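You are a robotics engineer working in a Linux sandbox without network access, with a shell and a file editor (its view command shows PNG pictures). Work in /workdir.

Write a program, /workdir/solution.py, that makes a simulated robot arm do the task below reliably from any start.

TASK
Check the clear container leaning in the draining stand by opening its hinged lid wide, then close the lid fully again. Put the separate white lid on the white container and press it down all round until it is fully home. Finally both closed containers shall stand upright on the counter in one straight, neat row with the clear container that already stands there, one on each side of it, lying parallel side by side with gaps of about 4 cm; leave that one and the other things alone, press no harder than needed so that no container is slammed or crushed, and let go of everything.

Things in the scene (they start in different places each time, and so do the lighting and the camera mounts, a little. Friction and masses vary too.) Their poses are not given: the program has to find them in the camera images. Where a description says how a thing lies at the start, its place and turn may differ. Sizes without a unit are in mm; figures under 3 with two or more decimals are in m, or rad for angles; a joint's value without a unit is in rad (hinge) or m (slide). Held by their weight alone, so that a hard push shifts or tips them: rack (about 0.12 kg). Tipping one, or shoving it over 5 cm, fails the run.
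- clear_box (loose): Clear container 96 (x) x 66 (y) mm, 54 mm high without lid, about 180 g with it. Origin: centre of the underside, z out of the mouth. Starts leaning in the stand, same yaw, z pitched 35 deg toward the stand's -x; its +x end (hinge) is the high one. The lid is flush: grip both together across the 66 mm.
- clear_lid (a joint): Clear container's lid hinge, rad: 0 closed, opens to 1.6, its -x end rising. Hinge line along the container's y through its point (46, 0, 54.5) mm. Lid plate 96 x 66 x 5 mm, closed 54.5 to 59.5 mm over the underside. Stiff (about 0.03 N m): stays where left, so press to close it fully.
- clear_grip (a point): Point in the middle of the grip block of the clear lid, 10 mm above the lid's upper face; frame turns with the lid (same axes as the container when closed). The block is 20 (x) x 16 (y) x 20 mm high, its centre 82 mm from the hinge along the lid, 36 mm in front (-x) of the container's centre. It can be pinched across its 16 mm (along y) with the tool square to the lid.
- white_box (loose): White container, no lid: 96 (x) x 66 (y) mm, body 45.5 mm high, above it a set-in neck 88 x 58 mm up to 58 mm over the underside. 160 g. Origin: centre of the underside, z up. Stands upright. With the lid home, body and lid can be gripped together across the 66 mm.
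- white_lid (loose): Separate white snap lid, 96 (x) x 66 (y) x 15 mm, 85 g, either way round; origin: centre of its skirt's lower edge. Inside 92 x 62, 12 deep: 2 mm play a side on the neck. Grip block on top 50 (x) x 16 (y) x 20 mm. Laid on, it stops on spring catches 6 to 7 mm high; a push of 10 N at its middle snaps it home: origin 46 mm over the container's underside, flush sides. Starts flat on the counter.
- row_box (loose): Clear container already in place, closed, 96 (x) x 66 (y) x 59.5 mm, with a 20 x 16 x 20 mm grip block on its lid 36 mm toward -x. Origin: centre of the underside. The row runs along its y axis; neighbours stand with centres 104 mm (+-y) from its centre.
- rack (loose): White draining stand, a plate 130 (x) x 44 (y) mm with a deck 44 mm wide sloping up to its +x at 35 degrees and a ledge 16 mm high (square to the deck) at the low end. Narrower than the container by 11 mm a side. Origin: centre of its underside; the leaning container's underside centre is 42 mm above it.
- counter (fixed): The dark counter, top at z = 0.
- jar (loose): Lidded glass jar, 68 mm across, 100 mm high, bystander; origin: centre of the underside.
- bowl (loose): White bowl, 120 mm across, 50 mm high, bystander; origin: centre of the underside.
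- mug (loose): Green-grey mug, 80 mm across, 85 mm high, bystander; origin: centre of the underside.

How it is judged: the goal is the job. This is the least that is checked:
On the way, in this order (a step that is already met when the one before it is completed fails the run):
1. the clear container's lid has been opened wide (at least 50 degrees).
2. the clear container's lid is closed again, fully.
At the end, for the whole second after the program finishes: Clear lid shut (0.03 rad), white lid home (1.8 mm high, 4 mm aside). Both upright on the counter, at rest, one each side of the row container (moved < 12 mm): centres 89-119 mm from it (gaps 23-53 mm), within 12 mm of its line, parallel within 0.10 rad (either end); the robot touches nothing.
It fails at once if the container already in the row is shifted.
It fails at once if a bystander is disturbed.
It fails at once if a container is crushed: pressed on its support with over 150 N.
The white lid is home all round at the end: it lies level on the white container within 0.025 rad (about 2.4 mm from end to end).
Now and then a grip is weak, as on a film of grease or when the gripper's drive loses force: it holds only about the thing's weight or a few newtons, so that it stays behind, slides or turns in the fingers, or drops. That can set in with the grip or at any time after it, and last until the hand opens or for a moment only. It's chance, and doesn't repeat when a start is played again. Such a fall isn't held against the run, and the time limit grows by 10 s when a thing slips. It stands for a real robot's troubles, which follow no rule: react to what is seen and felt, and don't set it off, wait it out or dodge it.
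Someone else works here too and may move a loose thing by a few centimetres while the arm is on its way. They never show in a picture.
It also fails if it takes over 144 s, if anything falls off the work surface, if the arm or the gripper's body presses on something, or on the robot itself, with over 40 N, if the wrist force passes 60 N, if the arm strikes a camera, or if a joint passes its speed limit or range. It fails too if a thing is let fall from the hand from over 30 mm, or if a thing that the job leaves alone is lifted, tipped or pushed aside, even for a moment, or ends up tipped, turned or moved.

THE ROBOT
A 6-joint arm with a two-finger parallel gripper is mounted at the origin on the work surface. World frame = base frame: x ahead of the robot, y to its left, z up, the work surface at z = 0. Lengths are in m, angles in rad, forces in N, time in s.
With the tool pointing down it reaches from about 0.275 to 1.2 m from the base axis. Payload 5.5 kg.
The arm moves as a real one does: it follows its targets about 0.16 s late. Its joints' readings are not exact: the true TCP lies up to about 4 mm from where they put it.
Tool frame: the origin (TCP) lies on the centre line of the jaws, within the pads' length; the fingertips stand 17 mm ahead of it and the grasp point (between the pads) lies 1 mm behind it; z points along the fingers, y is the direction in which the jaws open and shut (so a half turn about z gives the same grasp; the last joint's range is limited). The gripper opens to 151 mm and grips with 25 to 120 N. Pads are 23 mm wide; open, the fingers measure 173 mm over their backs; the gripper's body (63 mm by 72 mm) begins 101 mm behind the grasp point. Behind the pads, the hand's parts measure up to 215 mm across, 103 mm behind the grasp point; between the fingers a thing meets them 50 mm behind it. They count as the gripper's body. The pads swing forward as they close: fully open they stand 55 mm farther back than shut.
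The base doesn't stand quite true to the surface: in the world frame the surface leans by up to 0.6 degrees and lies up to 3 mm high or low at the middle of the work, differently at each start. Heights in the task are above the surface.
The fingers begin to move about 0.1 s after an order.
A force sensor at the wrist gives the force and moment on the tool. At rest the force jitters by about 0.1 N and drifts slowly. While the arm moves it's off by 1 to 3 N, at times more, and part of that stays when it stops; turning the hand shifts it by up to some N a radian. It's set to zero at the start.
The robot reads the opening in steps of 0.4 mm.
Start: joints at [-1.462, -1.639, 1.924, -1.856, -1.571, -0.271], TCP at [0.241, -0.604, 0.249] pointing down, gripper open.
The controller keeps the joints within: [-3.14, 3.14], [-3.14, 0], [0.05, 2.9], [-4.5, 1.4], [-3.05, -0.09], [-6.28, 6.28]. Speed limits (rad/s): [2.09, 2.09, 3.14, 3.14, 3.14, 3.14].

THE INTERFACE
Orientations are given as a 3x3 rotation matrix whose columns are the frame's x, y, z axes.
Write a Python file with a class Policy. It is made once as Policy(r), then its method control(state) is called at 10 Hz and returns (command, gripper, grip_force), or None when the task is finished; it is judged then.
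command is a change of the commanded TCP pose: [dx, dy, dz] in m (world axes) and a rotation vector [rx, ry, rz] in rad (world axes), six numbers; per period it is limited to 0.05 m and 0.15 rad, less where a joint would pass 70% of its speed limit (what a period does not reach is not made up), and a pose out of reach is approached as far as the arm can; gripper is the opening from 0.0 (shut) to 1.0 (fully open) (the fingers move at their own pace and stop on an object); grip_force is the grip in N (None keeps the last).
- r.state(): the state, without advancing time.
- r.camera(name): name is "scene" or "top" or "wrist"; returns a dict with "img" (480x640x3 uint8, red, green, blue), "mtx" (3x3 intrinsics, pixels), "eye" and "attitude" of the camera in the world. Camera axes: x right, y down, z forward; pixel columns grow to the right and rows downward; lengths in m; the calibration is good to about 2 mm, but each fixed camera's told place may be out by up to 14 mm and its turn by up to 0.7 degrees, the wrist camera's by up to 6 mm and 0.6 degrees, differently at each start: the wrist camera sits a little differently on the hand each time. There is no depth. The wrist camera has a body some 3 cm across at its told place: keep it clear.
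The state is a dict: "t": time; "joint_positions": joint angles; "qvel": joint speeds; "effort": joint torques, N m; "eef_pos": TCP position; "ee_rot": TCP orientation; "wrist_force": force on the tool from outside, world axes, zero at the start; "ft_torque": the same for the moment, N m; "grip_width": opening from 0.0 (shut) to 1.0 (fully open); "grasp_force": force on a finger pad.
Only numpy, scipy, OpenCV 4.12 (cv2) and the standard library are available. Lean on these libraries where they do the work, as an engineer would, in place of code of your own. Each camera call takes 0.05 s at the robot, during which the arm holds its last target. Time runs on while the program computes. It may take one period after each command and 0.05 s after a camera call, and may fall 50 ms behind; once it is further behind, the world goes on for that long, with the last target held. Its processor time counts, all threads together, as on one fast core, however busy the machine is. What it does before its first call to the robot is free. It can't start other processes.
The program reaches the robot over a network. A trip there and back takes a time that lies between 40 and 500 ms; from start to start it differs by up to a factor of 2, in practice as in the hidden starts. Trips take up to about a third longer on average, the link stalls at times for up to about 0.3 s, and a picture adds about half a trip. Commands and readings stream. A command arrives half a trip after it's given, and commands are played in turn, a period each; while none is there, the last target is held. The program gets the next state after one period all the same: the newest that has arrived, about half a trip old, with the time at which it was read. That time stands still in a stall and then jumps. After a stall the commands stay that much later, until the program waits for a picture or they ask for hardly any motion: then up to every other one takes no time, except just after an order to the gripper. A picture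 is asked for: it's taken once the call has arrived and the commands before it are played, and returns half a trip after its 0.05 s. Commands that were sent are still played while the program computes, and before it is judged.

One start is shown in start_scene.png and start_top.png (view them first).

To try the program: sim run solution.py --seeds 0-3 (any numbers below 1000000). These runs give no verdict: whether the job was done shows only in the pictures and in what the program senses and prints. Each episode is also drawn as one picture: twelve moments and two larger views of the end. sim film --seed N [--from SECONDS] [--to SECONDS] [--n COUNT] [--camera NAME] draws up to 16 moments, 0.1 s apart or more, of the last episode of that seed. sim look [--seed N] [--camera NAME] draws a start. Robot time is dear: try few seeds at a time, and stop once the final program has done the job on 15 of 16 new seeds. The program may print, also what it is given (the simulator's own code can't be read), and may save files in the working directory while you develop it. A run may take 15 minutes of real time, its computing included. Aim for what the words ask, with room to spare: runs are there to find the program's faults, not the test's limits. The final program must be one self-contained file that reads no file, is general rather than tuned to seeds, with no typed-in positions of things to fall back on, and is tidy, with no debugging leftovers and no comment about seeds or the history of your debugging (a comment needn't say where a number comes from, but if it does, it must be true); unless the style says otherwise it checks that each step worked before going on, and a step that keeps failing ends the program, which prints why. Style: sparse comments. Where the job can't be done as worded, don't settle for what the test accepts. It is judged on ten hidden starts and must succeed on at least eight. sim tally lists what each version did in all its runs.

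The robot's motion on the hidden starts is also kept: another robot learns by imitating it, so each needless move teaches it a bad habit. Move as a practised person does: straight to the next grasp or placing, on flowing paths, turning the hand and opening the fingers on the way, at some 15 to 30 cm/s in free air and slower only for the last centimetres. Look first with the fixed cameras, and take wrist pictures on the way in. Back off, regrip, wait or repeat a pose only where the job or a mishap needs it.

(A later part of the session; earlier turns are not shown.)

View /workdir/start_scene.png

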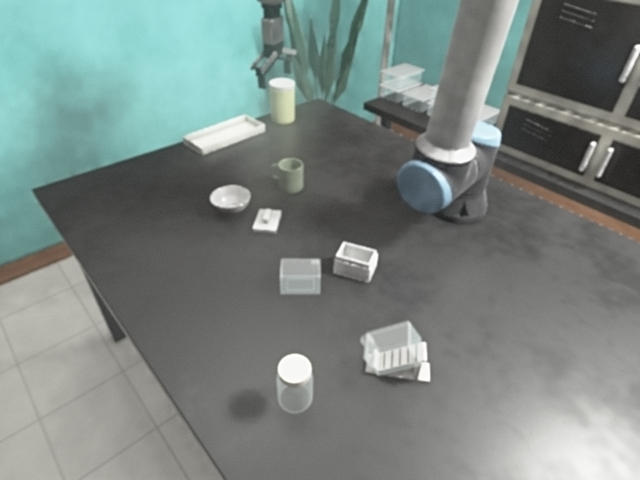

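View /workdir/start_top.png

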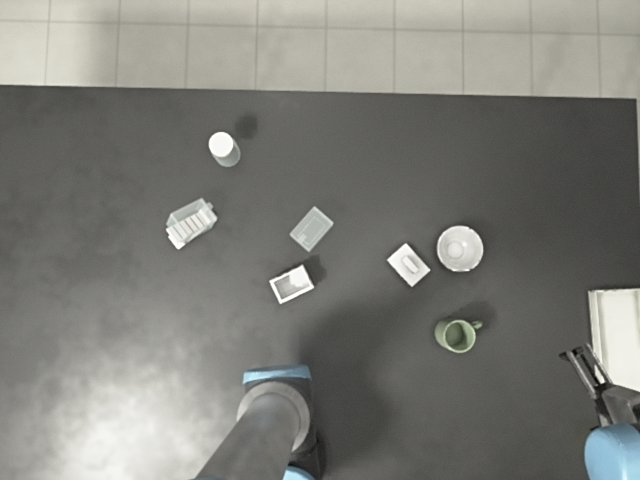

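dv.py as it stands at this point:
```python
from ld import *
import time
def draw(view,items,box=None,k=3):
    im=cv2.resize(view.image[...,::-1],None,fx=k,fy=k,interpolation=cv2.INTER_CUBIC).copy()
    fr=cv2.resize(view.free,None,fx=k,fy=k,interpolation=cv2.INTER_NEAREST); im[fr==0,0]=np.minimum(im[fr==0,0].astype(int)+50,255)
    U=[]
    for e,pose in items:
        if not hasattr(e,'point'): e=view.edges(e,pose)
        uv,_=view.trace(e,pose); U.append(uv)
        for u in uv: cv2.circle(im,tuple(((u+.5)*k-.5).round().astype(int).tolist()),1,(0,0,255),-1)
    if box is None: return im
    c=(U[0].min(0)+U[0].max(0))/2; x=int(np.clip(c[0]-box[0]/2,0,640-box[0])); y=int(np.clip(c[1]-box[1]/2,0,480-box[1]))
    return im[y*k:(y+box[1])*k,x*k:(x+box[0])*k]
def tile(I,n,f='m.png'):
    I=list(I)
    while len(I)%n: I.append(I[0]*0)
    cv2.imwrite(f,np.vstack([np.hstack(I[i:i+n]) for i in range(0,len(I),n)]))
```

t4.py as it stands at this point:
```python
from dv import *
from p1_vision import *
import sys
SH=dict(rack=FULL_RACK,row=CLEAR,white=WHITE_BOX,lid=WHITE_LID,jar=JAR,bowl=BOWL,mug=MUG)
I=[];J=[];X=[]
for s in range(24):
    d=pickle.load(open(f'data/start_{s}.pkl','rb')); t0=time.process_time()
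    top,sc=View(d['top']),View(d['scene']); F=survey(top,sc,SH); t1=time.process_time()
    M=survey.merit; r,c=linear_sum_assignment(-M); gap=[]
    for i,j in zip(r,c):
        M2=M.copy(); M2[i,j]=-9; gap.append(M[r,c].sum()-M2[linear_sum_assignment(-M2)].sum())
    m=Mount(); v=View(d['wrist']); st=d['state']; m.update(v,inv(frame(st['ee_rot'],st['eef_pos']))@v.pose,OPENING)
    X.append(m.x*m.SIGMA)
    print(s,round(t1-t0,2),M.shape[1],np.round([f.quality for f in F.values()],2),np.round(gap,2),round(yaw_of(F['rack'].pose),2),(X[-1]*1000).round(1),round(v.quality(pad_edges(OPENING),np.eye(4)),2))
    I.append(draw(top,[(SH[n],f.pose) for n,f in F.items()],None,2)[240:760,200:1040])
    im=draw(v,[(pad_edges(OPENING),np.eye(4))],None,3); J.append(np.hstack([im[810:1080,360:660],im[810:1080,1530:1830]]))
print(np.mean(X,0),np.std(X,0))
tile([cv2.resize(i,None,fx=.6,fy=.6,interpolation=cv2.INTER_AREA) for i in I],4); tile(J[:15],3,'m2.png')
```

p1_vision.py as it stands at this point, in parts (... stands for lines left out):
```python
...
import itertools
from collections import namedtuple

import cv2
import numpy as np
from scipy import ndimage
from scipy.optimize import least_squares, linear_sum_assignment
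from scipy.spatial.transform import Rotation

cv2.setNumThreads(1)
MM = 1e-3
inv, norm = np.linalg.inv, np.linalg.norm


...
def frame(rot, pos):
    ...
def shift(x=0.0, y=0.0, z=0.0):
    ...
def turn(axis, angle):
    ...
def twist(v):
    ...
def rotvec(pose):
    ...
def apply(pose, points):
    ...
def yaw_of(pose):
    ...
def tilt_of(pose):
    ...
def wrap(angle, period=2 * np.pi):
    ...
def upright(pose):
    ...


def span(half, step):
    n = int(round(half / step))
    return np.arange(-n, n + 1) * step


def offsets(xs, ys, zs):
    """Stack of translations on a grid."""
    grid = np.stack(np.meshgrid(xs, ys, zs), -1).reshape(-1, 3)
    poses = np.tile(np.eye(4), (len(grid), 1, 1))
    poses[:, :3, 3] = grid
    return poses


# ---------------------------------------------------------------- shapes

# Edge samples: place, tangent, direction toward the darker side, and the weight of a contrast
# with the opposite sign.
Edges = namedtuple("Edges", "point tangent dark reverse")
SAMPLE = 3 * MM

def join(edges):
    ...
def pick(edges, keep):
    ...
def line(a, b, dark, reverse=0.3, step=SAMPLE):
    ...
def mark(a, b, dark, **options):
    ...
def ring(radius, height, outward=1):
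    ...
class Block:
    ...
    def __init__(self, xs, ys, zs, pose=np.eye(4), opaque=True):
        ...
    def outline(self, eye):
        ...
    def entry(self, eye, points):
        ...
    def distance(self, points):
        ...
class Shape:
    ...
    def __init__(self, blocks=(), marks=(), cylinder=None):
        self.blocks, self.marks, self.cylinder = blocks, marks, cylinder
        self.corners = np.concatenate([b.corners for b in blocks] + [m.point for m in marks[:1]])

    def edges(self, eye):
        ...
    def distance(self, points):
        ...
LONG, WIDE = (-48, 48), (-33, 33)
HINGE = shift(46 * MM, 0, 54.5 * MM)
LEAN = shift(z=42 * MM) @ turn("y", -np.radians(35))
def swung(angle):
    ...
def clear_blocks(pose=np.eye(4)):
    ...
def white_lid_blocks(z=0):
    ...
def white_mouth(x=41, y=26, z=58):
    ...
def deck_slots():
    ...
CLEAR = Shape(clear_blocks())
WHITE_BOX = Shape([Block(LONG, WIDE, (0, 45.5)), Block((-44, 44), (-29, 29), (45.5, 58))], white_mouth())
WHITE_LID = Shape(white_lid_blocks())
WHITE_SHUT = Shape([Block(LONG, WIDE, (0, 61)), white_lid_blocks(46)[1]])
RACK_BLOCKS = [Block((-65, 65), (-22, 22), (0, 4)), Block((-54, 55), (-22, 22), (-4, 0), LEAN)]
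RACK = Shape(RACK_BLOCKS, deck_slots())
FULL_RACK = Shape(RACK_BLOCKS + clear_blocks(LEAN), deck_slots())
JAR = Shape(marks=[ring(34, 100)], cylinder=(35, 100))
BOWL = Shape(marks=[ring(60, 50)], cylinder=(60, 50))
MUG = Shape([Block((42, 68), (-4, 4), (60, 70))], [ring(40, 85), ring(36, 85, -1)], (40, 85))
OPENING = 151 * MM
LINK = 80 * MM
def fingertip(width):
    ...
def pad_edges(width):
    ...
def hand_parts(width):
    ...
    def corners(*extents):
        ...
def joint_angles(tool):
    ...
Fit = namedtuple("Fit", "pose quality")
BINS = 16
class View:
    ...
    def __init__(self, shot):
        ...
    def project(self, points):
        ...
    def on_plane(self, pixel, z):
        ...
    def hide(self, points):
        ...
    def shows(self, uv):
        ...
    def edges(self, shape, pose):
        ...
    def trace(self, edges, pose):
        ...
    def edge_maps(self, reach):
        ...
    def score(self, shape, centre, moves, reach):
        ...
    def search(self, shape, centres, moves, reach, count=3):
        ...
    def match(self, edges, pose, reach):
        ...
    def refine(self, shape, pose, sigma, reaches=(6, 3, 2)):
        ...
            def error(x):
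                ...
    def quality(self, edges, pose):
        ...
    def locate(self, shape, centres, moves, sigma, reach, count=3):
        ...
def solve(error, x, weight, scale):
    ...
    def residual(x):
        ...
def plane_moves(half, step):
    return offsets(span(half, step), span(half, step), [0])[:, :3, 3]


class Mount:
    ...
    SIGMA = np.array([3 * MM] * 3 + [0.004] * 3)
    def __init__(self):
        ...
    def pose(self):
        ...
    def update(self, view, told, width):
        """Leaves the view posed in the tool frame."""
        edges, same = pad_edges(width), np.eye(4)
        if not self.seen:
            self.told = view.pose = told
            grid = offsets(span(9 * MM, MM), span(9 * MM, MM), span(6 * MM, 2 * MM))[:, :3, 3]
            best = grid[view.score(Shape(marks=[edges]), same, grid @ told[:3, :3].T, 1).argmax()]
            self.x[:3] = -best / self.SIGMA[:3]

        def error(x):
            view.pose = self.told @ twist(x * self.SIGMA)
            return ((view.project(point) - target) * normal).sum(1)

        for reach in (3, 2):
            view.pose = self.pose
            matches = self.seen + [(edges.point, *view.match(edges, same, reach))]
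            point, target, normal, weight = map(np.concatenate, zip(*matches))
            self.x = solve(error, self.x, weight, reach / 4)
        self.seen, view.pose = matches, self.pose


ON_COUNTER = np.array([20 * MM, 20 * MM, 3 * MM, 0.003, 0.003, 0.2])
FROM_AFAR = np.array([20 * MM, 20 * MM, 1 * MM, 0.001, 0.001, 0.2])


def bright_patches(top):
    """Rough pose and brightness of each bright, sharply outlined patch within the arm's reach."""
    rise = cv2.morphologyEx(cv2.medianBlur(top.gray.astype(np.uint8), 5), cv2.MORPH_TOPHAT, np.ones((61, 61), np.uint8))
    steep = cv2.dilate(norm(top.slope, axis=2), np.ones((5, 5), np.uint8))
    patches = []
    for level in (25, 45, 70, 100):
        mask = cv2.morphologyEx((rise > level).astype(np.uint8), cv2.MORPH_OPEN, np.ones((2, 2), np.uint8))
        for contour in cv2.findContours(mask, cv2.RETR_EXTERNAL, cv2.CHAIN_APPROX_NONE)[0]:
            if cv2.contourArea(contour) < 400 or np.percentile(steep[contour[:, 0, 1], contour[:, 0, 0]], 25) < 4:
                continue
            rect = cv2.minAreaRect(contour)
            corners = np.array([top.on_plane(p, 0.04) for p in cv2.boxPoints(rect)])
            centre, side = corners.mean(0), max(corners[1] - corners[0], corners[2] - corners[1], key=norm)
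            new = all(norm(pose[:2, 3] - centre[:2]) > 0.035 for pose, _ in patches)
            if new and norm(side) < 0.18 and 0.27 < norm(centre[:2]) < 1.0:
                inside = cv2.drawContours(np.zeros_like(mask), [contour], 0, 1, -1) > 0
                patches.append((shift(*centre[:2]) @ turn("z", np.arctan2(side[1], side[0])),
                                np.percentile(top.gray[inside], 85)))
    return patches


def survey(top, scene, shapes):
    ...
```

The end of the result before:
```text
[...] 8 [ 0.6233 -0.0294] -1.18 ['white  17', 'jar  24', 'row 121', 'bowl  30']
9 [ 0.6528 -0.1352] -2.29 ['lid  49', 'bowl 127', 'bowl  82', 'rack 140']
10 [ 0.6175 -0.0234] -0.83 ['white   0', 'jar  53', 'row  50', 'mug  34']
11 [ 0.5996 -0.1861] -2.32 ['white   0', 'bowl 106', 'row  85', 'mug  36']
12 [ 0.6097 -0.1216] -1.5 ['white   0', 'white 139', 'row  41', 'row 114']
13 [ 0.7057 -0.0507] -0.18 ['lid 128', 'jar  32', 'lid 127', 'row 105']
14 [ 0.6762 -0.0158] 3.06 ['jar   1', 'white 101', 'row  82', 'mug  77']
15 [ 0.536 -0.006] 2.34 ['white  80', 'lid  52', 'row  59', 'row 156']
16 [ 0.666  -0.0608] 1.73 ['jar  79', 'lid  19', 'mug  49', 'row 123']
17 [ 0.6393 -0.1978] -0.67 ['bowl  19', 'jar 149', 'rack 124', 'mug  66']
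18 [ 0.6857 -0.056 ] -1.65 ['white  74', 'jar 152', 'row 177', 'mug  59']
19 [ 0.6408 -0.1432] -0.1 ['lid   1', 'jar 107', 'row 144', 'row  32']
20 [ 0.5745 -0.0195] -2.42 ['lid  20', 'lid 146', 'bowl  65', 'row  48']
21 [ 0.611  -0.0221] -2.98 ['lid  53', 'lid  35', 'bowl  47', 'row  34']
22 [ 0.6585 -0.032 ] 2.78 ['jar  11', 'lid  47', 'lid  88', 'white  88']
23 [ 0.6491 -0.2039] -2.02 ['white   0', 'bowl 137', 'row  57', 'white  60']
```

```bash
cd /workdir; for s in $(seq 40 159); do p=$(sim look --seed $s --camera top | awk '{print $2}'); mv $p looks/top_$s.png; done
cat > t6.py <<'E'
from dv import *
from p1_vision import *
from multiprocessing import Pool
FLIP=turn('x',np.pi)
SH=dict(rack=FULL_RACK,row=CLEAR,white=WHITE_BOX,lid=WHITE_LID,jar=JAR,bowl=BOWL,mug=MUG)
D=[pickle.load(open(f'data/start_{s}.pkl','rb'))['top'] for s in range(24)]
eye=np.mean([d['eye'] for d in D],0); att=Rotation.from_matrix([d['attitude'] for d in D]).mean().as_matrix()
def hp(w):
    return np.concatenate([np.concatenate([(p[i]+p[j])/2 for i in range(len(p)) for j in range(i+1)]).reshape(-1,3) for p in hand_parts(w)])
def one(s):
    v=View(dict(D[s],) if s<24 else dict(img=cv2.imread(f'looks/top_{s}.png')[...,::-1].copy(),mtx=D[0]['mtx'],eye=eye,attitude=att))
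    R=survey(v,v,SH); F={n:f.pose for n,f in R.items()}
    if len(F)<7 or min(R[n].quality for n in('rack','row','white','lid'))<.5: return s,F,'BAD %s'%{n:round(f.quality,2) for n,f in R.items()}
    out=[]; pts=CLEAR.blocks[0].edges.point
    for T,ex,w,z in [(F['row']@shift(y=k*.104),('row','lid','white'),.078,.038) for k in(-1,1)]+[(F['white'],('white','lid'),.086,.038),(F['lid'],('lid',),.04,.037)]:
        g={n:SH[n].distance(apply(inv(F[n])@T@shift(z=z)@FLIP,hp(w))).min() for n in F if n not in ex}; n=min(g,key=g.get)
        if g[n]<.012: out.append('hand@%s %s %.0f'%(ex[0],n,g[n]*1000))
        g={n:SH[n].distance(apply(inv(F[n])@T,pts)).min() for n in F if n not in ex}; n=min(g,key=g.get)
        if g[n]<.012: out.append('box@%s %s %.0f'%(ex[0],n,g[n]*1000))
    return s,F,out
R=Pool(4).map(one,range(160))
for s,F,o in R:
    if o: print(s,o)
pickle.dump({s:F for s,F,o in R if not isinstance(o,str)},open('data/layouts.pkl','wb'))
for n in SH:
    p=np.array([[*F[n][:2,3],yaw_of(F[n])%(2*np.pi)] for s,F,o in R if not isinstance(o,str)]); print(n,p.min(0),p.max(0))
E
OMP_NUM_THREADS=1 python3 t6.py
```

```text
8 ['hand@row jar 0']
10 ['hand@row jar 11']
13 ['hand@row jar 4']
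14 ['box@row jar 0']
16 ['hand@white mug 7']
22 ['box@row jar 11']
33 BAD {'rack': np.float64(0.68), 'row': np.float64(0.89), 'white': np.float64(0.81), 'lid': np.float64(0.75), 'jar': np.float64(0.64), 'bowl': np.float64(0.66)}
34 BAD {'rack': np.float64(0.72), 'row': np.float64(0.9), 'white': np.float64(0.77), 'lid': np.float64(0.91), 'jar': np.float64(0.45), 'bowl': np.float64(0.96)}
39 ['hand@row rack 5']
43 ['hand@white row 11']
44 ['box@row jar 0']
47 ['hand@row bowl 0']
51 ['hand@white mug 7']
53 ['hand@row jar 0', 'box@row jar 0']
62 ['hand@row jar 0']
67 ['hand@row jar 0', 'box@row jar 0']
68 ['hand@row jar 0', 'box@row jar 0']
74 ['hand@row jar 3', 'box@row jar 0']
77 ['hand@row jar 0', 'box@row jar 0']
100 BAD {'rack': np.float64(0.72), 'row': np.float64(0.92), 'white': np.float64(0.86), 'lid': np.float64(0.82), 'jar': np.float64(0.52), 'bowl': np.float64(0.92)}
108 ['box@row jar 1']
109 ['hand@row rack 0', 'box@row rack 0']
113 ['hand@white mug 6']
117 ['hand@row jar 8']
120 ['hand@row jar 0', 'box@row jar 0']
122 ['hand@white mug 8']
133 ['hand@white mug 8']
140 ['hand@row jar 12']
143 BAD {'rack': np.float64(0.66), 'row': np.float64(0.86), 'white': np.float64(0.78), 'lid': np.float64(0.73), 'jar': np.float64(0.67), 'bowl': np.float64(0.66)}
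148 ['hand@row jar 9']
158 BAD {'row': np.float64(0.87), 'white': np.float64(0.79), 'lid': np.float64(0.82), 'jar': np.float64(0.38), 'bowl': np.float64(0.83), 'mug': np.float64(0.59)}
rack [0.3481 0.1344 1.464 ] [0.6398 0.4313 2.9463]
row [ 0.5068 -0.2408  0.0101] [0.72   0.0838 6.2811]
white [ 0.3262 -0.3685  3.1119] [0.5885 0.1486 6.1834]
lid [ 0.3122 -0.3703  3.1765] [0.5894 0.1332 6.1969]
jar [0.7083 0.0354 2.7166] [0.8487 0.2117 5.8483]
bowl [ 0.4191 -0.5519  3.087 ] [ 0.7553 -0.2884  5.8083]
mug [ 0.2448 -0.7669  0.0244] [ 0.4228 -0.3535  6.2481]
```

```bash
cd /workdir; cat > t7.py <<'E'
exec(open('t6.py').read().split("R=Pool")[0])
I=[]
for s in (8,14,44,53,62,67,68,74,77,109,120,47,33,34,100,158):
    _,F,o=one(s)
    v=View(dict(D[s],) if s<24 else dict(img=cv2.imread(f'looks/top_{s}.png')[...,::-1].copy(),mtx=D[0]['mtx'],eye=eye,attitude=att))
    it=[(SH[n],F[n]) for n in F]+[(CLEAR,F['row']@shift(y=k*.104)) for k in(-1,1)]
    if 'jar' in F: it.append((ring(34,50),F['jar']))
    im=draw(v,it,None,2)[200:800,200:1060].copy(); cv2.putText(im,str(s),(10,40),0,1.4,(0,255,255),2); I.append(cv2.resize(im,None,fx=.58,fy=.58,interpolation=cv2.INTER_AREA))
tile(I,4)
E
python3 t7.py
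```

View /workdir/m.png

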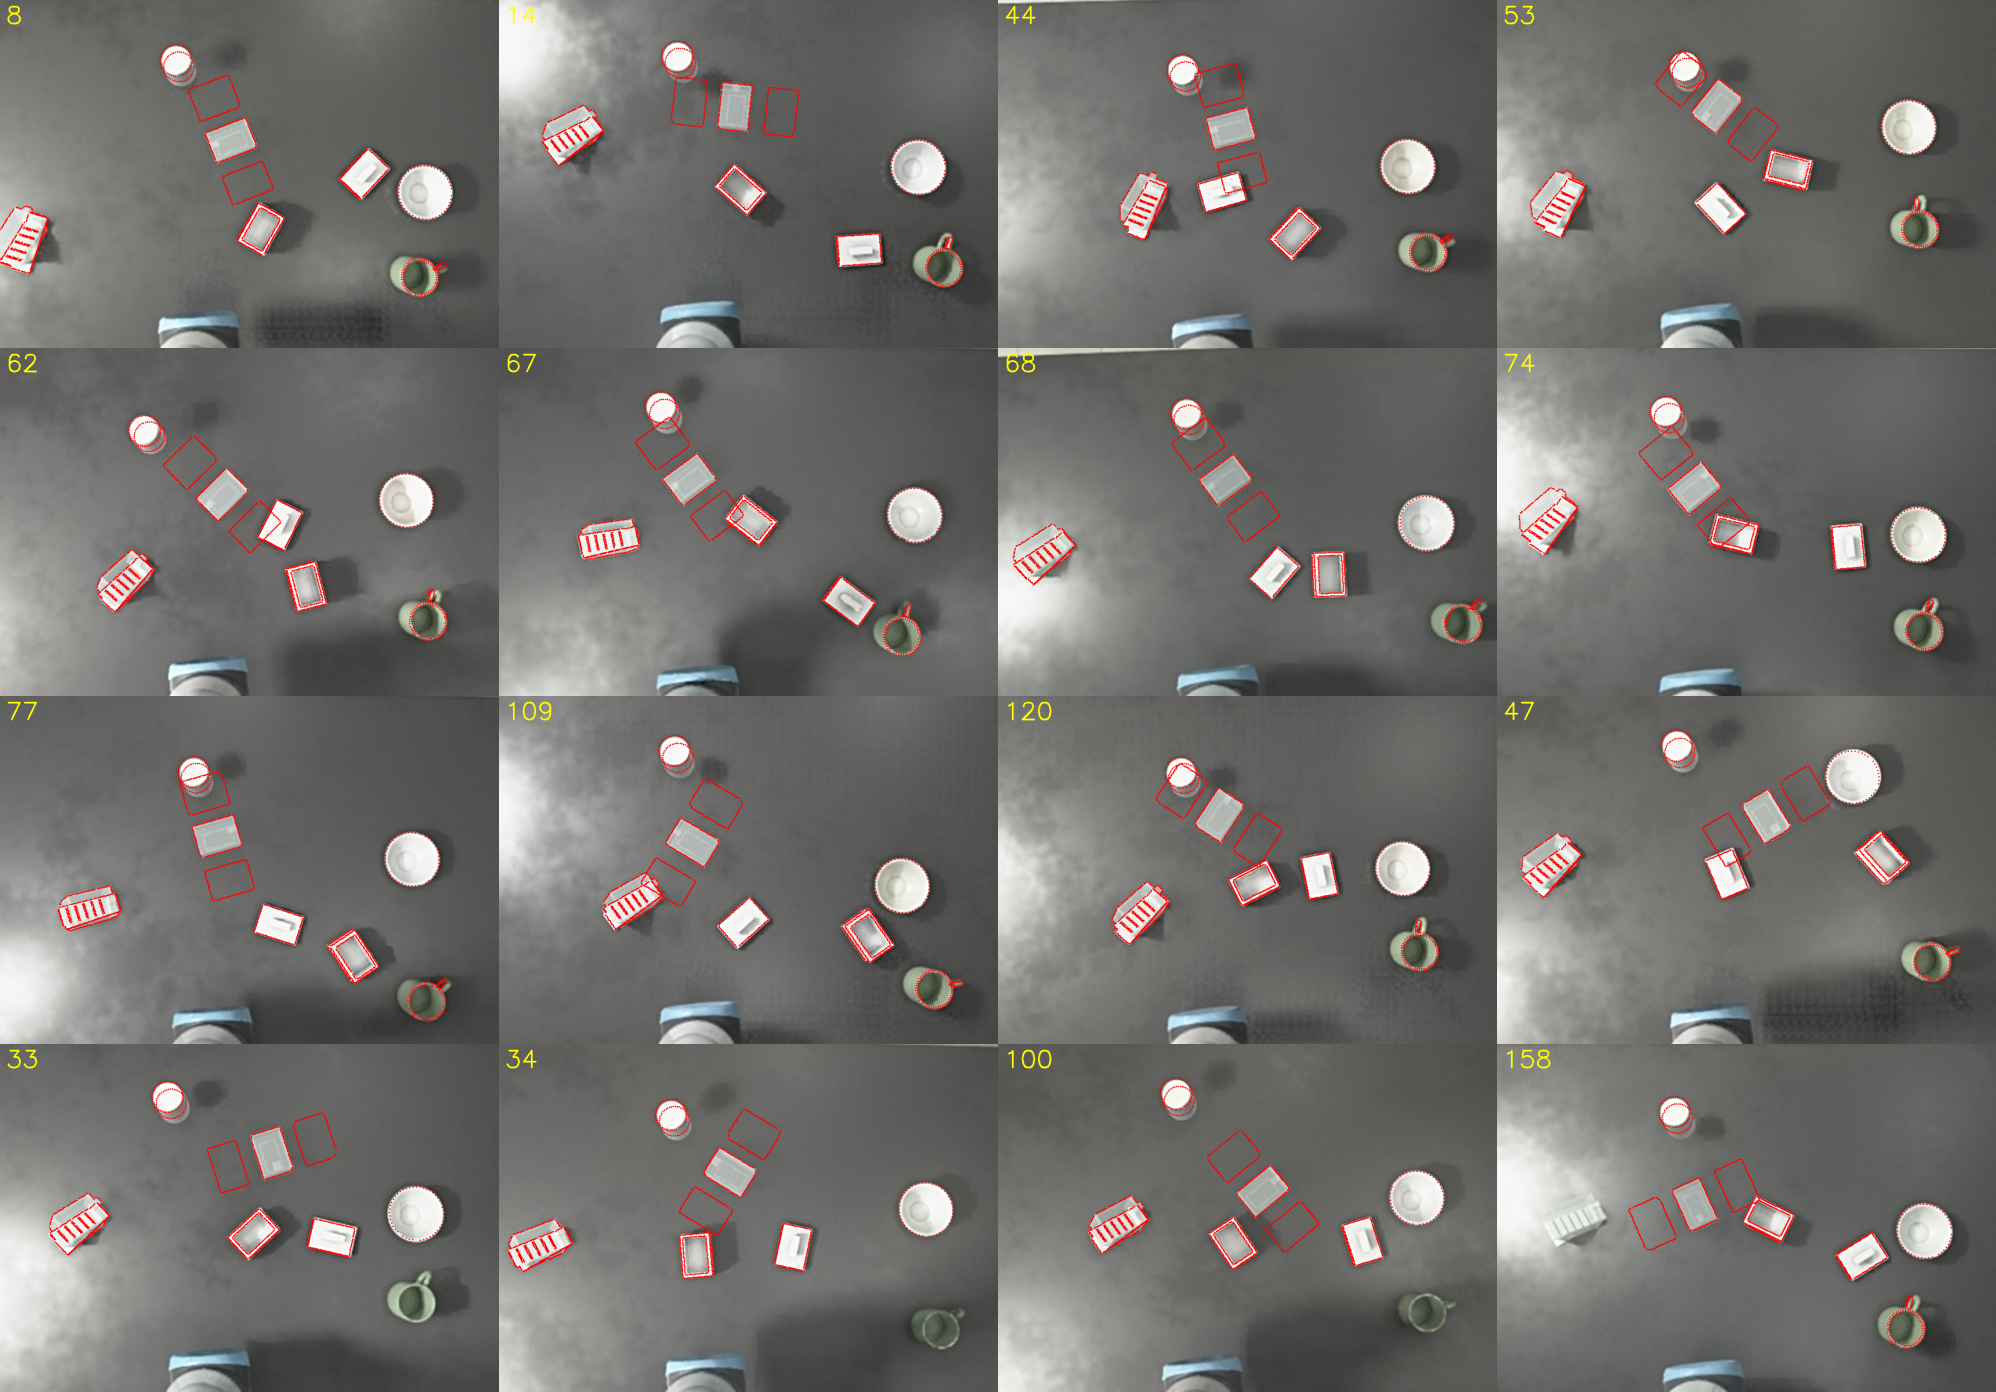

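```bash
cd /workdir; python3 - <<'E'
s=open('p1_vision.py').read()
a=s.index("def bright_patches")
s=s[:a]+'''def bright_patches(view):
    """Rough pose and brightness of each bright, sharply outlined patch within the arm's reach."""
    smooth = cv2.medianBlur(view.gray.astype(np.uint8), 5)
    rise = cv2.morphologyEx(smooth, cv2.MORPH_TOPHAT, np.ones((71, 71), np.uint8))
    steep = cv2.dilate(norm(view.slope, axis=2), np.ones((5, 5), np.uint8))
    patches = []
    for level in (25, 45, 70, 100):
        mask = cv2.morphologyEx((rise > level).astype(np.uint8), cv2.MORPH_OPEN, np.ones((2, 2), np.uint8))
        for contour in cv2.findContours(mask, cv2.RETR_EXTERNAL, cv2.CHAIN_APPROX_NONE)[0]:
            if cv2.contourArea(contour) < 400 or np.percentile(steep[contour[:, 0, 1], contour[:, 0, 0]], 25) < 4:
                continue
            rect = cv2.minAreaRect(contour)
            corners = np.array([view.on_plane(p, 0.04) for p in cv2.boxPoints(rect)])
            centre, side = corners.mean(0), max(corners[1] - corners[0], corners[2] - corners[1], key=norm)
            size = max(rect[1]) * norm(centre - view.pose[:3, 3]) / view.mtx[0, 0]
            new = all(norm(pose[:2, 3] - centre[:2]) > 0.035 for pose, _ in patches)
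            if new and size < 0.19 and 0.27 < norm(centre[:2]) < 1.0:
                inside = cv2.drawContours(np.zeros_like(mask), [contour], 0, 1, -1) > 0
                patches.append((shift(*centre[:2]) @ turn("z", np.arctan2(side[1], side[0])),
                                np.percentile(view.gray[inside], 85)))
    return patches


def survey(top, scene, shapes):
    """Tell the named shapes apart among the bright patches, by how well both fixed cameras bear them out."""
    patches = [(top, scene, *p) for p in bright_patches(top)]
    patches += [(scene, top, *p) for p in bright_patches(scene)
                if all(norm(p[0][:2, 3] - q[2][:2, 3]) > 0.08 for q in patches)]
    merit, found = np.zeros((len(shapes), len(patches))), {}
    near, far = plane_moves(28 * MM, 4 * MM), plane_moves(44 * MM, 4 * MM)
    for (i, shape), (j, (view, other, patch, brightness)) in itertools.product(enumerate(shapes.values()),
                                                                               enumerate(patches)):
        white = shape in (WHITE_BOX, WHITE_LID)
        if shape.cylinder:
            yaws = span(2.8, 0.4) if shape.blocks else [0]
        else:
            spread = 1.5 if view is scene else 0.45 if shape is FULL_RACK else 0.15
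            yaws = np.add.outer([0] if white else [0, np.pi], span(spread, 0.15)).ravel()
        ranked = [(score + other.score(shape, pose, far, 1).max(), (view, pose))
                  for score, pose in view.search(shape, [patch @ turn("z", a) for a in yaws], near, 1, 2)]
        merit[i, j], found[i, j] = max(ranked, key=lambda pair: pair[0])
        merit[i, j] += white * min(brightness, 230) / 250
    names = list(shapes)
    return {names[i]: found[i, j][0].refine(shapes[names[i]], found[i, j][1], FROM_AFAR, (3, 2))
            for i, j in zip(*linear_sum_assignment(-merit))}
'''
s=s.replace('''    return offsets(span(half, step), span(half, step), [0])[:, :3, 3]
''','''    moves = grid(span(half, step), span(half, step), [0])
    return moves[norm(moves, axis=1) <= half + step / 2]
''')
a=s.index("def offsets("); b=s.index("# ---------------------------------------------------------------- shapes")
s=s[:a]+'''def grid(xs, ys, zs):
    return np.stack(np.meshgrid(xs, ys, zs), -1).reshape(-1, 3)


'''+s[b:]
s=s.replace('''            grid = offsets(span(9 * MM, MM), span(9 * MM, MM), span(6 * MM, 2 * MM))[:, :3, 3]
            best = grid[view.score(Shape(marks=[edges]), same, grid @ told[:3, :3].T, 1).argmax()]''','''            moves = grid(span(9 * MM, MM), span(9 * MM, MM), span(6 * MM, 2 * MM))
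            best = moves[view.score(Shape(marks=[edges]), same, moves @ told[:3, :3].T, 1).argmax()]''')
s=s.replace("        self.corners = np.concatenate([b.corners for b in blocks] + [m.point for m in marks[:1]])\n",
"""        self.points = np.concatenate([b.edges.point[::3] for b in blocks] + [b.corners for b in blocks]
                                     + [m.point[::3] for m in marks])
""")
open('p1_vision.py','w').write(s)
E
cat > p2_task.py <<'E'


# ---------------------------------------------------------------- motion

FLIP = turn("x", np.pi)
PERIOD = 0.1
TRAVEL, APPROACH, GENTLE = 0.27, 0.13, 0.05
TURN_RATE = 1.25
JOINT_RATES = 0.55 * np.array([2.09, 2.09, 3.14, 3.14, 3.14, 3.14])
STIFFNESS = 32e3
GRIP_FORCE = 25


class Mishap(Exception):
    """A step went wrong and may be tried again."""


class GiveUp(Exception):
    """The job cannot be finished."""


def to_tool(v):
    """Tool pose of (x, y, z, yaw, pitch, roll); it points down when the angles are zero."""
    return frame(Rotation.from_euler("ZYX", v[3:]).as_matrix(), v[:3]) @ FLIP


def from_tool(tool, near=None):
    """Inverse of to_tool; yaw is taken the short way round from near unless the last joint would run out."""
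    v = np.r_[tool[:3, 3], Rotation.from_matrix((tool @ FLIP)[:3, :3]).as_euler("ZYX")]
    if near is not None:
        bearing = np.arctan2(v[1], v[0]) - 0.3
        yaws = [a for a in v[3] + 2 * np.pi * span(2, 1) if abs(bearing - a) < 5.2]
        v[3] = min(yaws, key=lambda a: abs(a - near[3]))
    return v


def raised(pose, height):
    return shift(z=height) @ pose


class Arm:
    """Motions are generators that advance the commanded pose by one period at a time."""

    def __init__(self, state):
        self.state, self.width, self.holding = state, OPENING, False
        self.aim = from_tool(self.actual)

    @property
    def tool(self):
        return to_tool(self.aim)

    @property
    def actual(self):
        return frame(self.state["ee_rot"], self.state["eef_pos"])

    @property
    def gap(self):
        return self.state["grip_width"] * OPENING

    def tick(self):
        yield
        if self.holding and self.gap < 8 * MM:
            self.holding = False
            raise Mishap("it slipped out of the fingers")

    def move(self, *legs, blend=5):
        """Pass through (tool pose, speed) legs without stopping, rounding the corners."""
        knots, times = [self.aim], [0.0]
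        for tool, speed in legs:
            a, b = knots[-1], from_tool(tool, knots[-1])
            joints = np.unwrap([joint_angles(to_tool(v)) for v in np.linspace(a, b, 7)], axis=0)
            times.append(times[-1] + max(norm(b[:3] - a[:3]) / speed, norm(b[3:] - a[3:]) / TURN_RATE, 1e-3,
                                         (6 * np.abs(np.diff(joints, axis=0)) / JOINT_RATES).max()))
            knots.append(b)
        clock = np.linspace(0, times[-1], int(np.ceil(times[-1] / PERIOD)) + 1)[1:]
        path = np.array([np.interp(clock, times, column) for column in np.transpose(knots)]).T
        path = np.vstack([[knots[0]] * (blend - 1), path, [knots[-1]] * (blend - 1)])
        window = np.hanning(blend + 4)[2:-2]
        for self.aim in np.array([np.convolve(column, window / window.sum(), "valid") for column in path.T]).T:
            yield from self.tick()

    def press(self, floor, force, lead=0.8 * MM):
        """Go down until the force is felt, at most to the floor height. Returns the height of contact, or None.

        The command never leads the measured height by more than lead, which bounds the force whatever the delay.
        """
        zero = None
        for _ in range(120):
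            z, fz = self.state["eef_pos"][2], self.state["wrist_force"][2]
            if zero is None and z < self.aim[2] + 1.5 * MM:
                zero = fz if abs(fz - self.rest) < 4 else self.rest
            if fz - (self.rest if zero is None else zero) > force + 3 * (zero is None):
                self.aim[2] = z - force / STIFFNESS
                yield from self.tick()
                return z
            if z < floor + 0.2 * MM:
                break
            self.aim[2] = max(min(self.aim[2], z - lead), self.aim[2] - lead / 4, floor)
            yield from self.tick()
        return None

    def tare(self):
        self.rest = self.state["wrist_force"][2]

    def grip(self, thickness):
        self.width, last = 0.0, None
        for _ in range(25):
            yield from self.tick()
            if self.gap < thickness + 4 * MM and (self.state["grasp_force"] > 5 or self.gap < thickness - 4 * MM):
                break
        if abs(self.gap - thickness) > 4 * MM:
            raise Mishap(f"the fingers closed to {self.gap / MM:.0f} mm instead of {thickness / MM:.0f}")
        self.holding = True

    def release(self, width):
        self.holding, self.width = False, width
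        for _ in range(4):
            yield from self.tick()


# ---------------------------------------------------------------- the job

def grasp(x, tips, thickness):
    """Tool pose in a thing's frame that brings the fingertips to this height (mm) when shut on it."""
    return shift(x * MM, 0, tips * MM + fingertip(thickness)) @ FLIP


def hand_points(width):
    """Points all over the hand, in the tool frame."""
    return np.concatenate([(p[:, None] + p).reshape(-1, 3)[::3] / 2 for p in hand_parts(width)] + hand_parts(width))


BOX, BLOCK = 66 * MM, 16 * MM
OVER_BOX, OFF_BOX, OVER_BLOCK = 92 * MM, 78 * MM, 40 * MM
BOX_GRASP, CLEAR_PINCH, LID_PINCH = grasp(0, 28, BOX), grasp(-36, 64.5, BLOCK), grasp(0, 19, BLOCK)
HOME, RIM = 46 * MM, 58 * MM
PITCH = 104 * MM
WIDE_OPEN = 1.15
HALF_TURN = turn("z", np.pi)
GOOD = 0.5
TRIES = 4


class Policy:
    def __init__(self, r):
        self.r, self.mount, self.script = r, Mount(), self.job()
        self.shapes = dict(rack=FULL_RACK, row=CLEAR, white=WHITE_BOX, lid=WHITE_LID, jar=JAR, bowl=BOWL, mug=MUG)
        self.poses, self.exact, self.sides = {}, set(), {}
        self.held, self.in_hand, self.arm = None, None, None

    def control(self, state):
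        self.arm = self.arm or Arm(state)
        self.arm.state, before = state, self.arm.tool
        try:
            next(self.script)
        except StopIteration:
            return None
        after = self.arm.tool
        return np.r_[after[:3, 3] - before[:3, 3], rotvec(after @ inv(before))], self.arm.width / OPENING, GRIP_FORCE

    def say(self, text):
        print(f"{self.arm.state['t']:6.1f} s  {text}")

    def job(self):
        try:
            self.look_around()
            for step in self.plan():
                yield from self.persist(step)
            self.say("done")
        except GiveUp as reason:
            self.say(f"giving up: {reason}")

    def persist(self, step):
        for _ in range(TRIES):
            try:
                yield from step()
                return
            except Mishap as mishap:
                self.say(f"{step.__name__}: {mishap}")
                raise GiveUp("todo")
        raise GiveUp(f"{step.__name__} keeps failing")

    # ------------------------------------------------------------ seeing

    def look_around(self):
        self.look()
        fits = survey(View(self.r.camera("top")), View(self.r.camera("scene")), self.shapes)
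        missing = [name for name in self.shapes if name not in fits or fits[name].quality < 0.25]
        if missing:
            raise GiveUp(f"cannot see: {', '.join(missing)}")
        self.poses = {name: fit.pose for name, fit in fits.items()}

    def look(self):
        """A wrist picture with the mount corrected and the hand masked; view.tool is where the tool was."""
        view = View(self.r.camera("wrist"))
        self.arm.state = self.r.state()
        told = inv(self.arm.actual) @ view.pose if self.mount.told is None else self.mount.told
        view.tool = view.pose @ inv(told)
        self.mount.update(view, told, self.arm.gap if self.arm.holding else self.arm.width)
        for part in hand_parts(self.arm.gap):
            view.hide(part)
        if self.held:
            self.measure_held(view)
            for block in self.shapes[self.held].blocks:
                view.hide(apply(self.in_hand, block.corners))
        view.pose = view.tool @ self.mount.pose
        self.arm.tare()
        return view

    def measure_held(self, view):
        """Update where the held thing sits between the fingers (the view is posed in the tool frame)."""
        shape, expected = self.shapes[self.held], self.in_hand
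        firm = view.refine(shape, expected, np.array([2 * MM, 2 * MM, 0.6 * MM, 0.003, 0.005, 0.005]), (4, 3, 2))
        self.in_hand = firm.pose
        self.say(f"held {firm.quality:.2f} {(inv(expected) @ firm.pose)[:3, 3] / MM} {rotvec(inv(expected) @ firm.pose)}")

    def find(self, view, name, radius=70 * MM):
        """Refit a thing that stands on the counter near where it was last seen."""
        shape, guess = self.shapes[name], upright(self.poses[name])
        for yaws in span(0.4, 0.08), span(3.1, 0.1):
            fit = view.locate(shape, [guess @ turn("z", a) for a in yaws], plane_moves(radius, 5 * MM), ON_COUNTER, 2, 2)
            if fit.quality > GOOD - 0.15 * (shape is FULL_RACK):
                break
        else:
            raise Mishap(f"cannot find the {name}")
        self.say(f"{name} {fit.quality:.2f} {fit.pose[:3, 3] / MM} moved {(fit.pose - guess)[:3, 3] / MM} {rotvec(inv(guess) @ fit.pose)}")
        if name == "row" and name not in self.exact:
            for other in set(self.poses) - self.exact:
                self.poses[other] = shift(*(fit.pose - guess)[:3, 3]) @ self.poses[other]
        self.poses[name] = fit.pose
        self.exact.add(name)
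        return fit.pose

    # ------------------------------------------------------------ planning

    def clearance(self, points, skip=()):
        """Distance from each point to the nearest thing."""
        return np.min([self.shapes[name].distance(apply(inv(pose), points))
                       for name, pose in self.poses.items() if name not in skip and name != self.held], 0)

    def slot(self, name, side, skip=()):
        """The container's place beside the row, nudged if something stands in the way, and the room it has there."""
        row = upright(self.poses["row"])
        place = row @ shift(y=side * PITCH)
        if place[:2, 0] @ place[:2, 3] < 0:
            place = place @ HALF_TURN
        hand = apply(BOX_GRASP, hand_points(OFF_BOX)) if name == "clear" else \
            apply(shift(z=HOME) @ LID_PINCH, hand_points(OVER_BLOCK))
        points = apply(place, np.vstack([CLEAR.points, hand]))
        skip = (name, "row", *skip)
        points = points[self.clearance(points, skip) < 25 * MM]
        if not len(points):
            return place, 25 * MM
        nudges = grid(span(9 * MM, 1.5 * MM), span(12 * MM, 2 * MM), [0]) @ row[:3, :3].T
        room = self.clearance((points + nudges[:, None]).reshape(-1, 3), skip).reshape(len(nudges), -1).min(1)
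        best = np.argmax(np.minimum(room, 7 * MM) - 0.2 * norm(nudges, axis=1))
        return shift(*nudges[best]) @ place, room[best]

    def plan(self):
        """Choose which container goes on which side; the white one goes first only if it has to."""
        options = []
        for side, white_first in itertools.product((-1, 1), (False, True)):
            clear, clear_room = self.slot("clear", side, ("lid", "white") if white_first else ())
            white, white_room = self.slot("white", -side, ("lid",))
            way = norm((clear - self.poses["rack"])[:2, 3]) + norm((white - self.poses["white"])[:2, 3])
            squeeze = sum(max(12 * MM - room, 0) for room in (clear_room, white_room))
            options.append((way + white_first + 300 * squeeze, side, white_first, min(clear_room, white_room)))
        _, side, white_first, room = min(options)
        if room <= 0:
            raise GiveUp("something that must be left alone stands where the row has to go")
        self.sides = dict(clear=side, white=-side)
        clear, white = [self.place_clear, self.check_clear], [self.lid_white, self.place_white]
        return (white + clear if white_first else clear + white) + [self.inspect]

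    def travel(self, goal, lift=0.0):
        """Go to the tool pose: up, across and down, no higher than the things on the way call for."""
        start, body, margin = self.arm.tool, hand_points(max(self.arm.gap, self.arm.width)), 20 * MM
        if self.held:
            body, margin = np.vstack([body, apply(self.in_hand, self.shapes[self.held].points)]), 25 * MM
        low, high = start[2, 3] + lift, goal[2, 3]
        for height in np.arange(min(low, high), 0.32, 0.01).tolist() + [0.32]:
            up, over = raised(start, max(height, low) - start[2, 3]), raised(goal, max(height - high, 0))
            way = np.linspace(from_tool(up, self.arm.aim), from_tool(over, self.arm.aim),
                              int(norm((over - up)[:3, 3]) / 0.03) + 3)
            points = np.concatenate([apply(to_tool(v), body) for v in way])
            points = points[points[:, 2] < 0.15]
            if not len(points) or self.clearance(points).min() > margin:
                break
        yield from self.arm.move((up, APPROACH * 1.3), (over, TRAVEL), (goal, APPROACH))

    def nearest(self, pose, grip):
        """The symmetric thing's pose, either way round, whichever turns the hand less."""
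        return min(pose, pose @ HALF_TURN, key=lambda p: abs(from_tool(p @ grip, self.arm.aim)[3] - self.arm.aim[3]))

    def viewpoint(self, name, grip):
        """A pose on the way to the thing from which the camera sees it past the hand and the held lid."""
        camera, options = self.mount.pose, []
        blockers = hand_parts(BLOCK) + [apply(self.in_hand, self.shapes[self.held].points)]
        hulls = [Delaunay(self.sight(part)) for part in blockers]
        for pose in self.poses[name], self.poses[name] @ HALF_TURN:
            goal = upright(pose) @ grip
            turning = abs(from_tool(goal, self.arm.aim)[3] - self.arm.aim[3])
            for offset in grid(span(0.1, 0.02), span(0.1, 0.02), [0]):
                tool = goal @ shift(*offset)
                rays = self.sight(apply(inv(tool) @ pose, self.shapes[name].points))
                seen = np.all([h.find_simplex(rays) < 0 for h in hulls] + [(np.abs(rays) < (0.68, 0.5)).all(1)], 0)
                way = norm((tool - self.arm.tool)[:2, 3]) + 1.3 * norm(offset)
                options.append((way + 0.1 * turning + max(0.92 - seen.mean(), 0), len(options), tool))
        return min(options)[2]

    def sight(self, points):
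        """Directions in which the wrist camera sees points given in the tool frame."""
        local = apply(inv(self.mount.pose), points)
        return local[:, :2] / local[:, 2:]

    # ------------------------------------------------------------ steps

    def take(self, name, pose, grip, thickness, clear_of):
        """Come straight in along the fingers from clear_of away, and close them."""
        goal = pose @ grip
        yield from self.arm.move((goal @ shift(z=-clear_of), APPROACH), (goal @ shift(z=-10 * MM), APPROACH), (goal, GENTLE))
        yield from self.arm.grip(thickness)
        self.held, self.in_hand = name, inv(grip)

    def set_down(self, name, width):
        """Carry the held container to its place in the row, stand it there by touch and let go."""
        place, _ = self.slot(name, self.sides[name])
        if name == "white":
            place = self.nearest(place, inv(self.in_hand))
        yield from self.travel(raised(place, 0.075) @ inv(self.in_hand), 30 * MM)
        view = self.look()
        self.find(view, "row")
        place, room = self.slot(name, self.sides[name])
        if name == "white":
            place = self.nearest(place, inv(self.in_hand))
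        goal = place @ inv(self.in_hand)
        yield from self.arm.move((raised(goal, 60 * MM), APPROACH), (raised(goal, 12 * MM), APPROACH),
                                 (raised(goal, 3 * MM), GENTLE))
        z = yield from self.arm.press(goal[2, 3] - 5 * MM, 4)
        self.say(f"touch {z and (z - goal[2, 3]) / MM}")
        self.poses[name], self.held = self.arm.tool @ self.in_hand, None
        yield from self.arm.release(width)

    def place_clear(self):
        self.arm.width = OVER_BOX
        yield from self.travel(self.poses["rack"] @ LEAN @ shift(z=0.085) @ BOX_GRASP)
        pose = self.find(self.look(), "rack") @ LEAN
        self.shapes.update(rack=RACK, clear=CLEAR)
        self.poses["clear"] = pose
        yield from self.take("clear", pose, BOX_GRASP, BOX, 55 * MM)
        yield from self.set_down("clear", OFF_BOX)

    def check_clear(self):
        pinch = self.poses["clear"] @ CLEAR_PINCH
        yield from self.arm.move((raised(self.arm.tool, pinch[2, 3] - self.arm.aim[2]), APPROACH),
                                 (raised(pinch, 10 * MM), APPROACH))
        box = upright(self.find(self.look(), "clear", 30 * MM))
        self.arm.width = OVER_BLOCK
        yield from self.arm.move((box @ CLEAR_PINCH, GENTLE), blend=3)
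        yield from self.arm.grip(BLOCK)

        def arc(start, end):
            return [(box @ swung(a) @ CLEAR_PINCH, 0.08) for a in np.linspace(start, end, 13)[1:]]

        yield from self.arm.move(*arc(0, WIDE_OPEN))
        for _ in range(5):
            yield from self.arm.tick()
        yield from self.arm.move(*arc(WIDE_OPEN, 0.035))
        shut = (box @ CLEAR_PINCH)[2, 3]
        z = yield from self.arm.press(shut - 8 * MM, 5)
        self.say(f"shut {z and (z - shut) / MM}")
        yield from self.arm.release(OVER_BLOCK)

    def lid_white(self):
        self.arm.width = OVER_BLOCK
        lid = self.nearest(upright(self.poses["lid"]), LID_PINCH)
        yield from self.travel(lid @ shift(-0.02, 0, 0.08) @ LID_PINCH, 25 * MM)
        lid = self.nearest(upright(self.find(self.look(), "lid")), LID_PINCH)
        yield from self.take("lid", lid, LID_PINCH, BLOCK, 30 * MM)
        yield from self.travel(self.viewpoint("white", shift(z=RIM + 28 * MM) @ LID_PINCH), 20 * MM)
        box = self.nearest(upright(self.find(self.look(), "white")), LID_PINCH)
        goal = box @ inv(self.in_hand)
        yield from self.arm.move((raised(goal, RIM + 18 * MM), APPROACH), (raised(goal, RIM + 3 * MM), GENTLE))
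        z = yield from self.arm.press(goal[2, 3] + HOME - 8 * MM, 16)
        self.say(f"home {z and (z - goal[2, 3] - HOME) / MM}")
        del self.poses["lid"]
        self.shapes["white"], self.held, self.in_hand = WHITE_SHUT, "white", self.in_hand @ shift(z=-HOME)

    def place_white(self):
        yield from self.set_down("white", OVER_BLOCK)

    def inspect(self):
        aside = 0.6 * (self.poses["row"] - self.poses["white"])[:3, 3]
        yield from self.travel(shift(*aside[:2], 0.1) @ self.arm.tool @ shift(-0.03), 30 * MM)
        view = self.look()
        for name in "row", "white", "clear":
            self.say(f"{(inv(self.find(view, name, 40 * MM)) @ self.poses['row'])[:3, 3] / MM}")
E
sed -i 's/^from scipy.spatial.transform import Rotation/from scipy.spatial import Delaunay\n&/' p1_vision.py
cat > p3_dev.py <<'E'


import pickle, time, os
np.set_printoptions(precision=3, suppress=True, linewidth=200)
class _R:
    def __init__(s, r, p): s.r, s.p = r, p
    def state(s): return s.r.state()
    def camera(s, n):
        c = s.r.camera(n)
        s.p.put(('pic', dict(c, tag=n, state=s.r.state(), width=s.p.arm.width, held=s.p.held, in_hand=s.p.in_hand, poses=dict(s.p.poses), holding=s.p.arm.holding)))
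        return c
_P = Policy
class Policy(_P):
    def __init__(s, r):
        s.fn = 'data/run_%d.pkl' % (time.time() * 1e6); s.f = open(s.fn, 'wb'); print(s.fn)
        super().__init__(_R(r, s))
    def put(s, x): pickle.dump(x, s.f); s.f.flush()
    def control(s, st):
        out = super().control(st)
        s.put(('st', dict(st, aim=s.arm.aim.copy(), g=s.arm.width)))
        return out
E
cat > run.sh <<'E'
#!/bin/bash
cd /workdir; cat p1_vision.py p2_task.py > solution.py; cat solution.py p3_dev.py $2 > dev.py
sim run dev.py --seeds $1 | tee last.txt
python3 - <<'P'
import re,os
t=open('last.txt').read()
for b in re.split(r'(?m)^(?=seed \d+: )',t):
    m=re.match(r'seed (\d+):',b); f=re.search(r'data/run_\d+.pkl',b)
    if m and f: os.rename(f[0],'data/r%s.pkl'%m[1])
P
E
chmod +x run.sh; sed -i 's/    M=survey.merit.*/    gap=[0]/; /for i,j in zip(r,c)/d; /M2=M.copy/d; s/M.shape\[1\],//' t4.py; python3 t4.py | cut -c1-60 | tail -25; ./run.sh 0
```

```text
0 1.09 [0.64 0.91 0.73 0.82 0.5  0.92 0.64] [0] 1.82 [-0.6 -
1 0.91 [0.66 0.9  0.81 0.9  0.42 0.96 0.65] [0] 2.52 [ 5.1 -
2 1.43 [0.67 0.9  0.71 0.78 0.55 0.91 0.6 ] [0] 2.18 [ 0.7 -
3 1.0 [0.67 0.93 0.79 0.83 0.51 0.89 0.61] [0] 2.42 [ 1.  -0
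4 1.16 [0.73 0.92 0.83 0.48 0.35 0.96 0.61] [0] 2.0 [ 0.8  1
5 1.06 [0.7  0.9  0.74 0.89 0.45 0.96 0.57] [0] 2.27 [-0.2  
6 1.14 [0.7  0.91 0.78 0.81 0.61 0.91 0.59] [0] 1.91 [-0.3 -
7 1.18 [0.72 0.92 0.73 0.8  0.52 0.95 0.64] [0] 2.36 [ 2.6 -
8 0.94 [0.67 0.89 0.84 0.79 0.55 0.89 0.59] [0] 2.87 [ 2.7 -
9 0.93 [0.68 0.92 0.64 0.86 0.4  0.92 0.62] [0] 2.73 [-1.1 -
10 1.22 [0.7  0.89 0.81 0.84 0.44 0.96 0.62] [0] 2.29 [ 4.4 
11 0.93 [0.72 0.91 0.84 0.86 0.43 0.93 0.56] [0] 2.22 [-0.6 
12 1.07 [0.72 0.89 0.72 0.92 0.34 0.94 0.62] [0] 2.09 [ 1.8 
13 1.0 [0.73 0.89 0.72 0.86 0.45 0.92 0.61] [0] 2.45 [-2.  -
14 1.23 [0.73 0.89 0.77 0.86 0.4  0.9  0.63] [0] 2.27 [-0.4 
15 1.03 [0.73 0.89 0.68 0.89 0.45 0.96 0.57] [0] 2.23 [ 6.5 
16 1.44 [0.73 0.88 0.75 0.86 0.35 0.88 0.6 ] [0] 2.0 [ 2.  -
17 1.25 [0.71 0.9  0.8  0.9  0.49 0.96 0.62] [0] 2.25 [ 1.9 
18 0.93 [0.78 0.9  0.84 0.89 0.44 0.96 0.62] [0] 1.81 [ 0.5 
19 0.95 [0.63 0.89 0.78 0.89 0.38 0.96 0.65] [0] 1.57 [ 4.3 
20 1.05 [0.71 0.91 0.73 0.78 0.52 0.79 0.6 ] [0] 2.16 [ 0.8 
21 0.94 [0.73 0.86 0.74 0.8  0.46 0.88 0.64] [0] 1.46 [ 0.7 
22 1.17 [0.68 0.93 0.78 0.79 0.64 0.91 0.61] [0] 2.49 [-0.1 
23 0.98 [0.6  0.9  0.78 0.83 0.51 0.88 0.62] [0] 1.76 [ 0.4 
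[ 0.0013 -0.0016  0.0022  0.0003  0.0007  0.0004] [0.0021 0.
seed 0: ran (59.35 s, 1.62 s of it while the program computed)
  peaks (forces smoothed over 0.04 s; joint_speed as a share of its limit): {'wrist_N': 12.5, 'joint_speed': 0.49}
  printed:
    data/run_1799218595421102.pkl
       6.5 s  rack 0.67 [475.56  295.273   2.992] moved [-11.077  -3.057   1.694] [ 0.009 -0.003 -0.002]
      12.5 s  held 0.62 [ 0.625  0.061 -0.234] [0.001 0.001 0.   ]
      12.5 s  row 0.76 [661.7   -80.713  -0.919] moved [-7.635  2.593 -1.489] [0.    0.002 0.008]
      15.6 s  touch 1.778316359556019
      17.6 s  clear 0.89 [742.424 -14.834  -0.146] moved [-0.004  0.311 -0.88 ] [0.002 0.002 0.004]
      26.0 s  shut 0.6333480792863055
      29.0 s  lid 0.83 [ 423.991 -140.102    3.274] moved [ 2.797 -5.727  3.647] [-0.     0.002  0.005]
      32.7 s  held 0.80 [ 0.253  0.583 -1.133] [0.001 0.006 0.003]
      32.7 s  white 0.82 [ 533.913 -306.872    1.215] moved [ 3.544 -1.66   2.11 ] [-0.002 -0.003  0.011]
      46.3 s  home None
      48.2 s  held 0.69 [-0.374 -0.114 -0.307] [0.    0.002 0.001]
      48.2 s  row 0.86 [662.638 -81.725  -0.905] moved [ 0.937 -1.012  0.014] [ 0.003  0.001 -0.002]
      55.7 s  touch None
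      57.7 s  row 0.89 [661.836 -82.333   0.172] moved [-0.802 -0.608  1.077] [0.    0.003 0.003]
      57.7 s  [ 0.  0. -0.]
      57.7 s  inspect: cannot find the white
      57.7 s  giving up: todo
seed 0 drawn, picture: /workdir/pics/film_27_0.png
1 run
```

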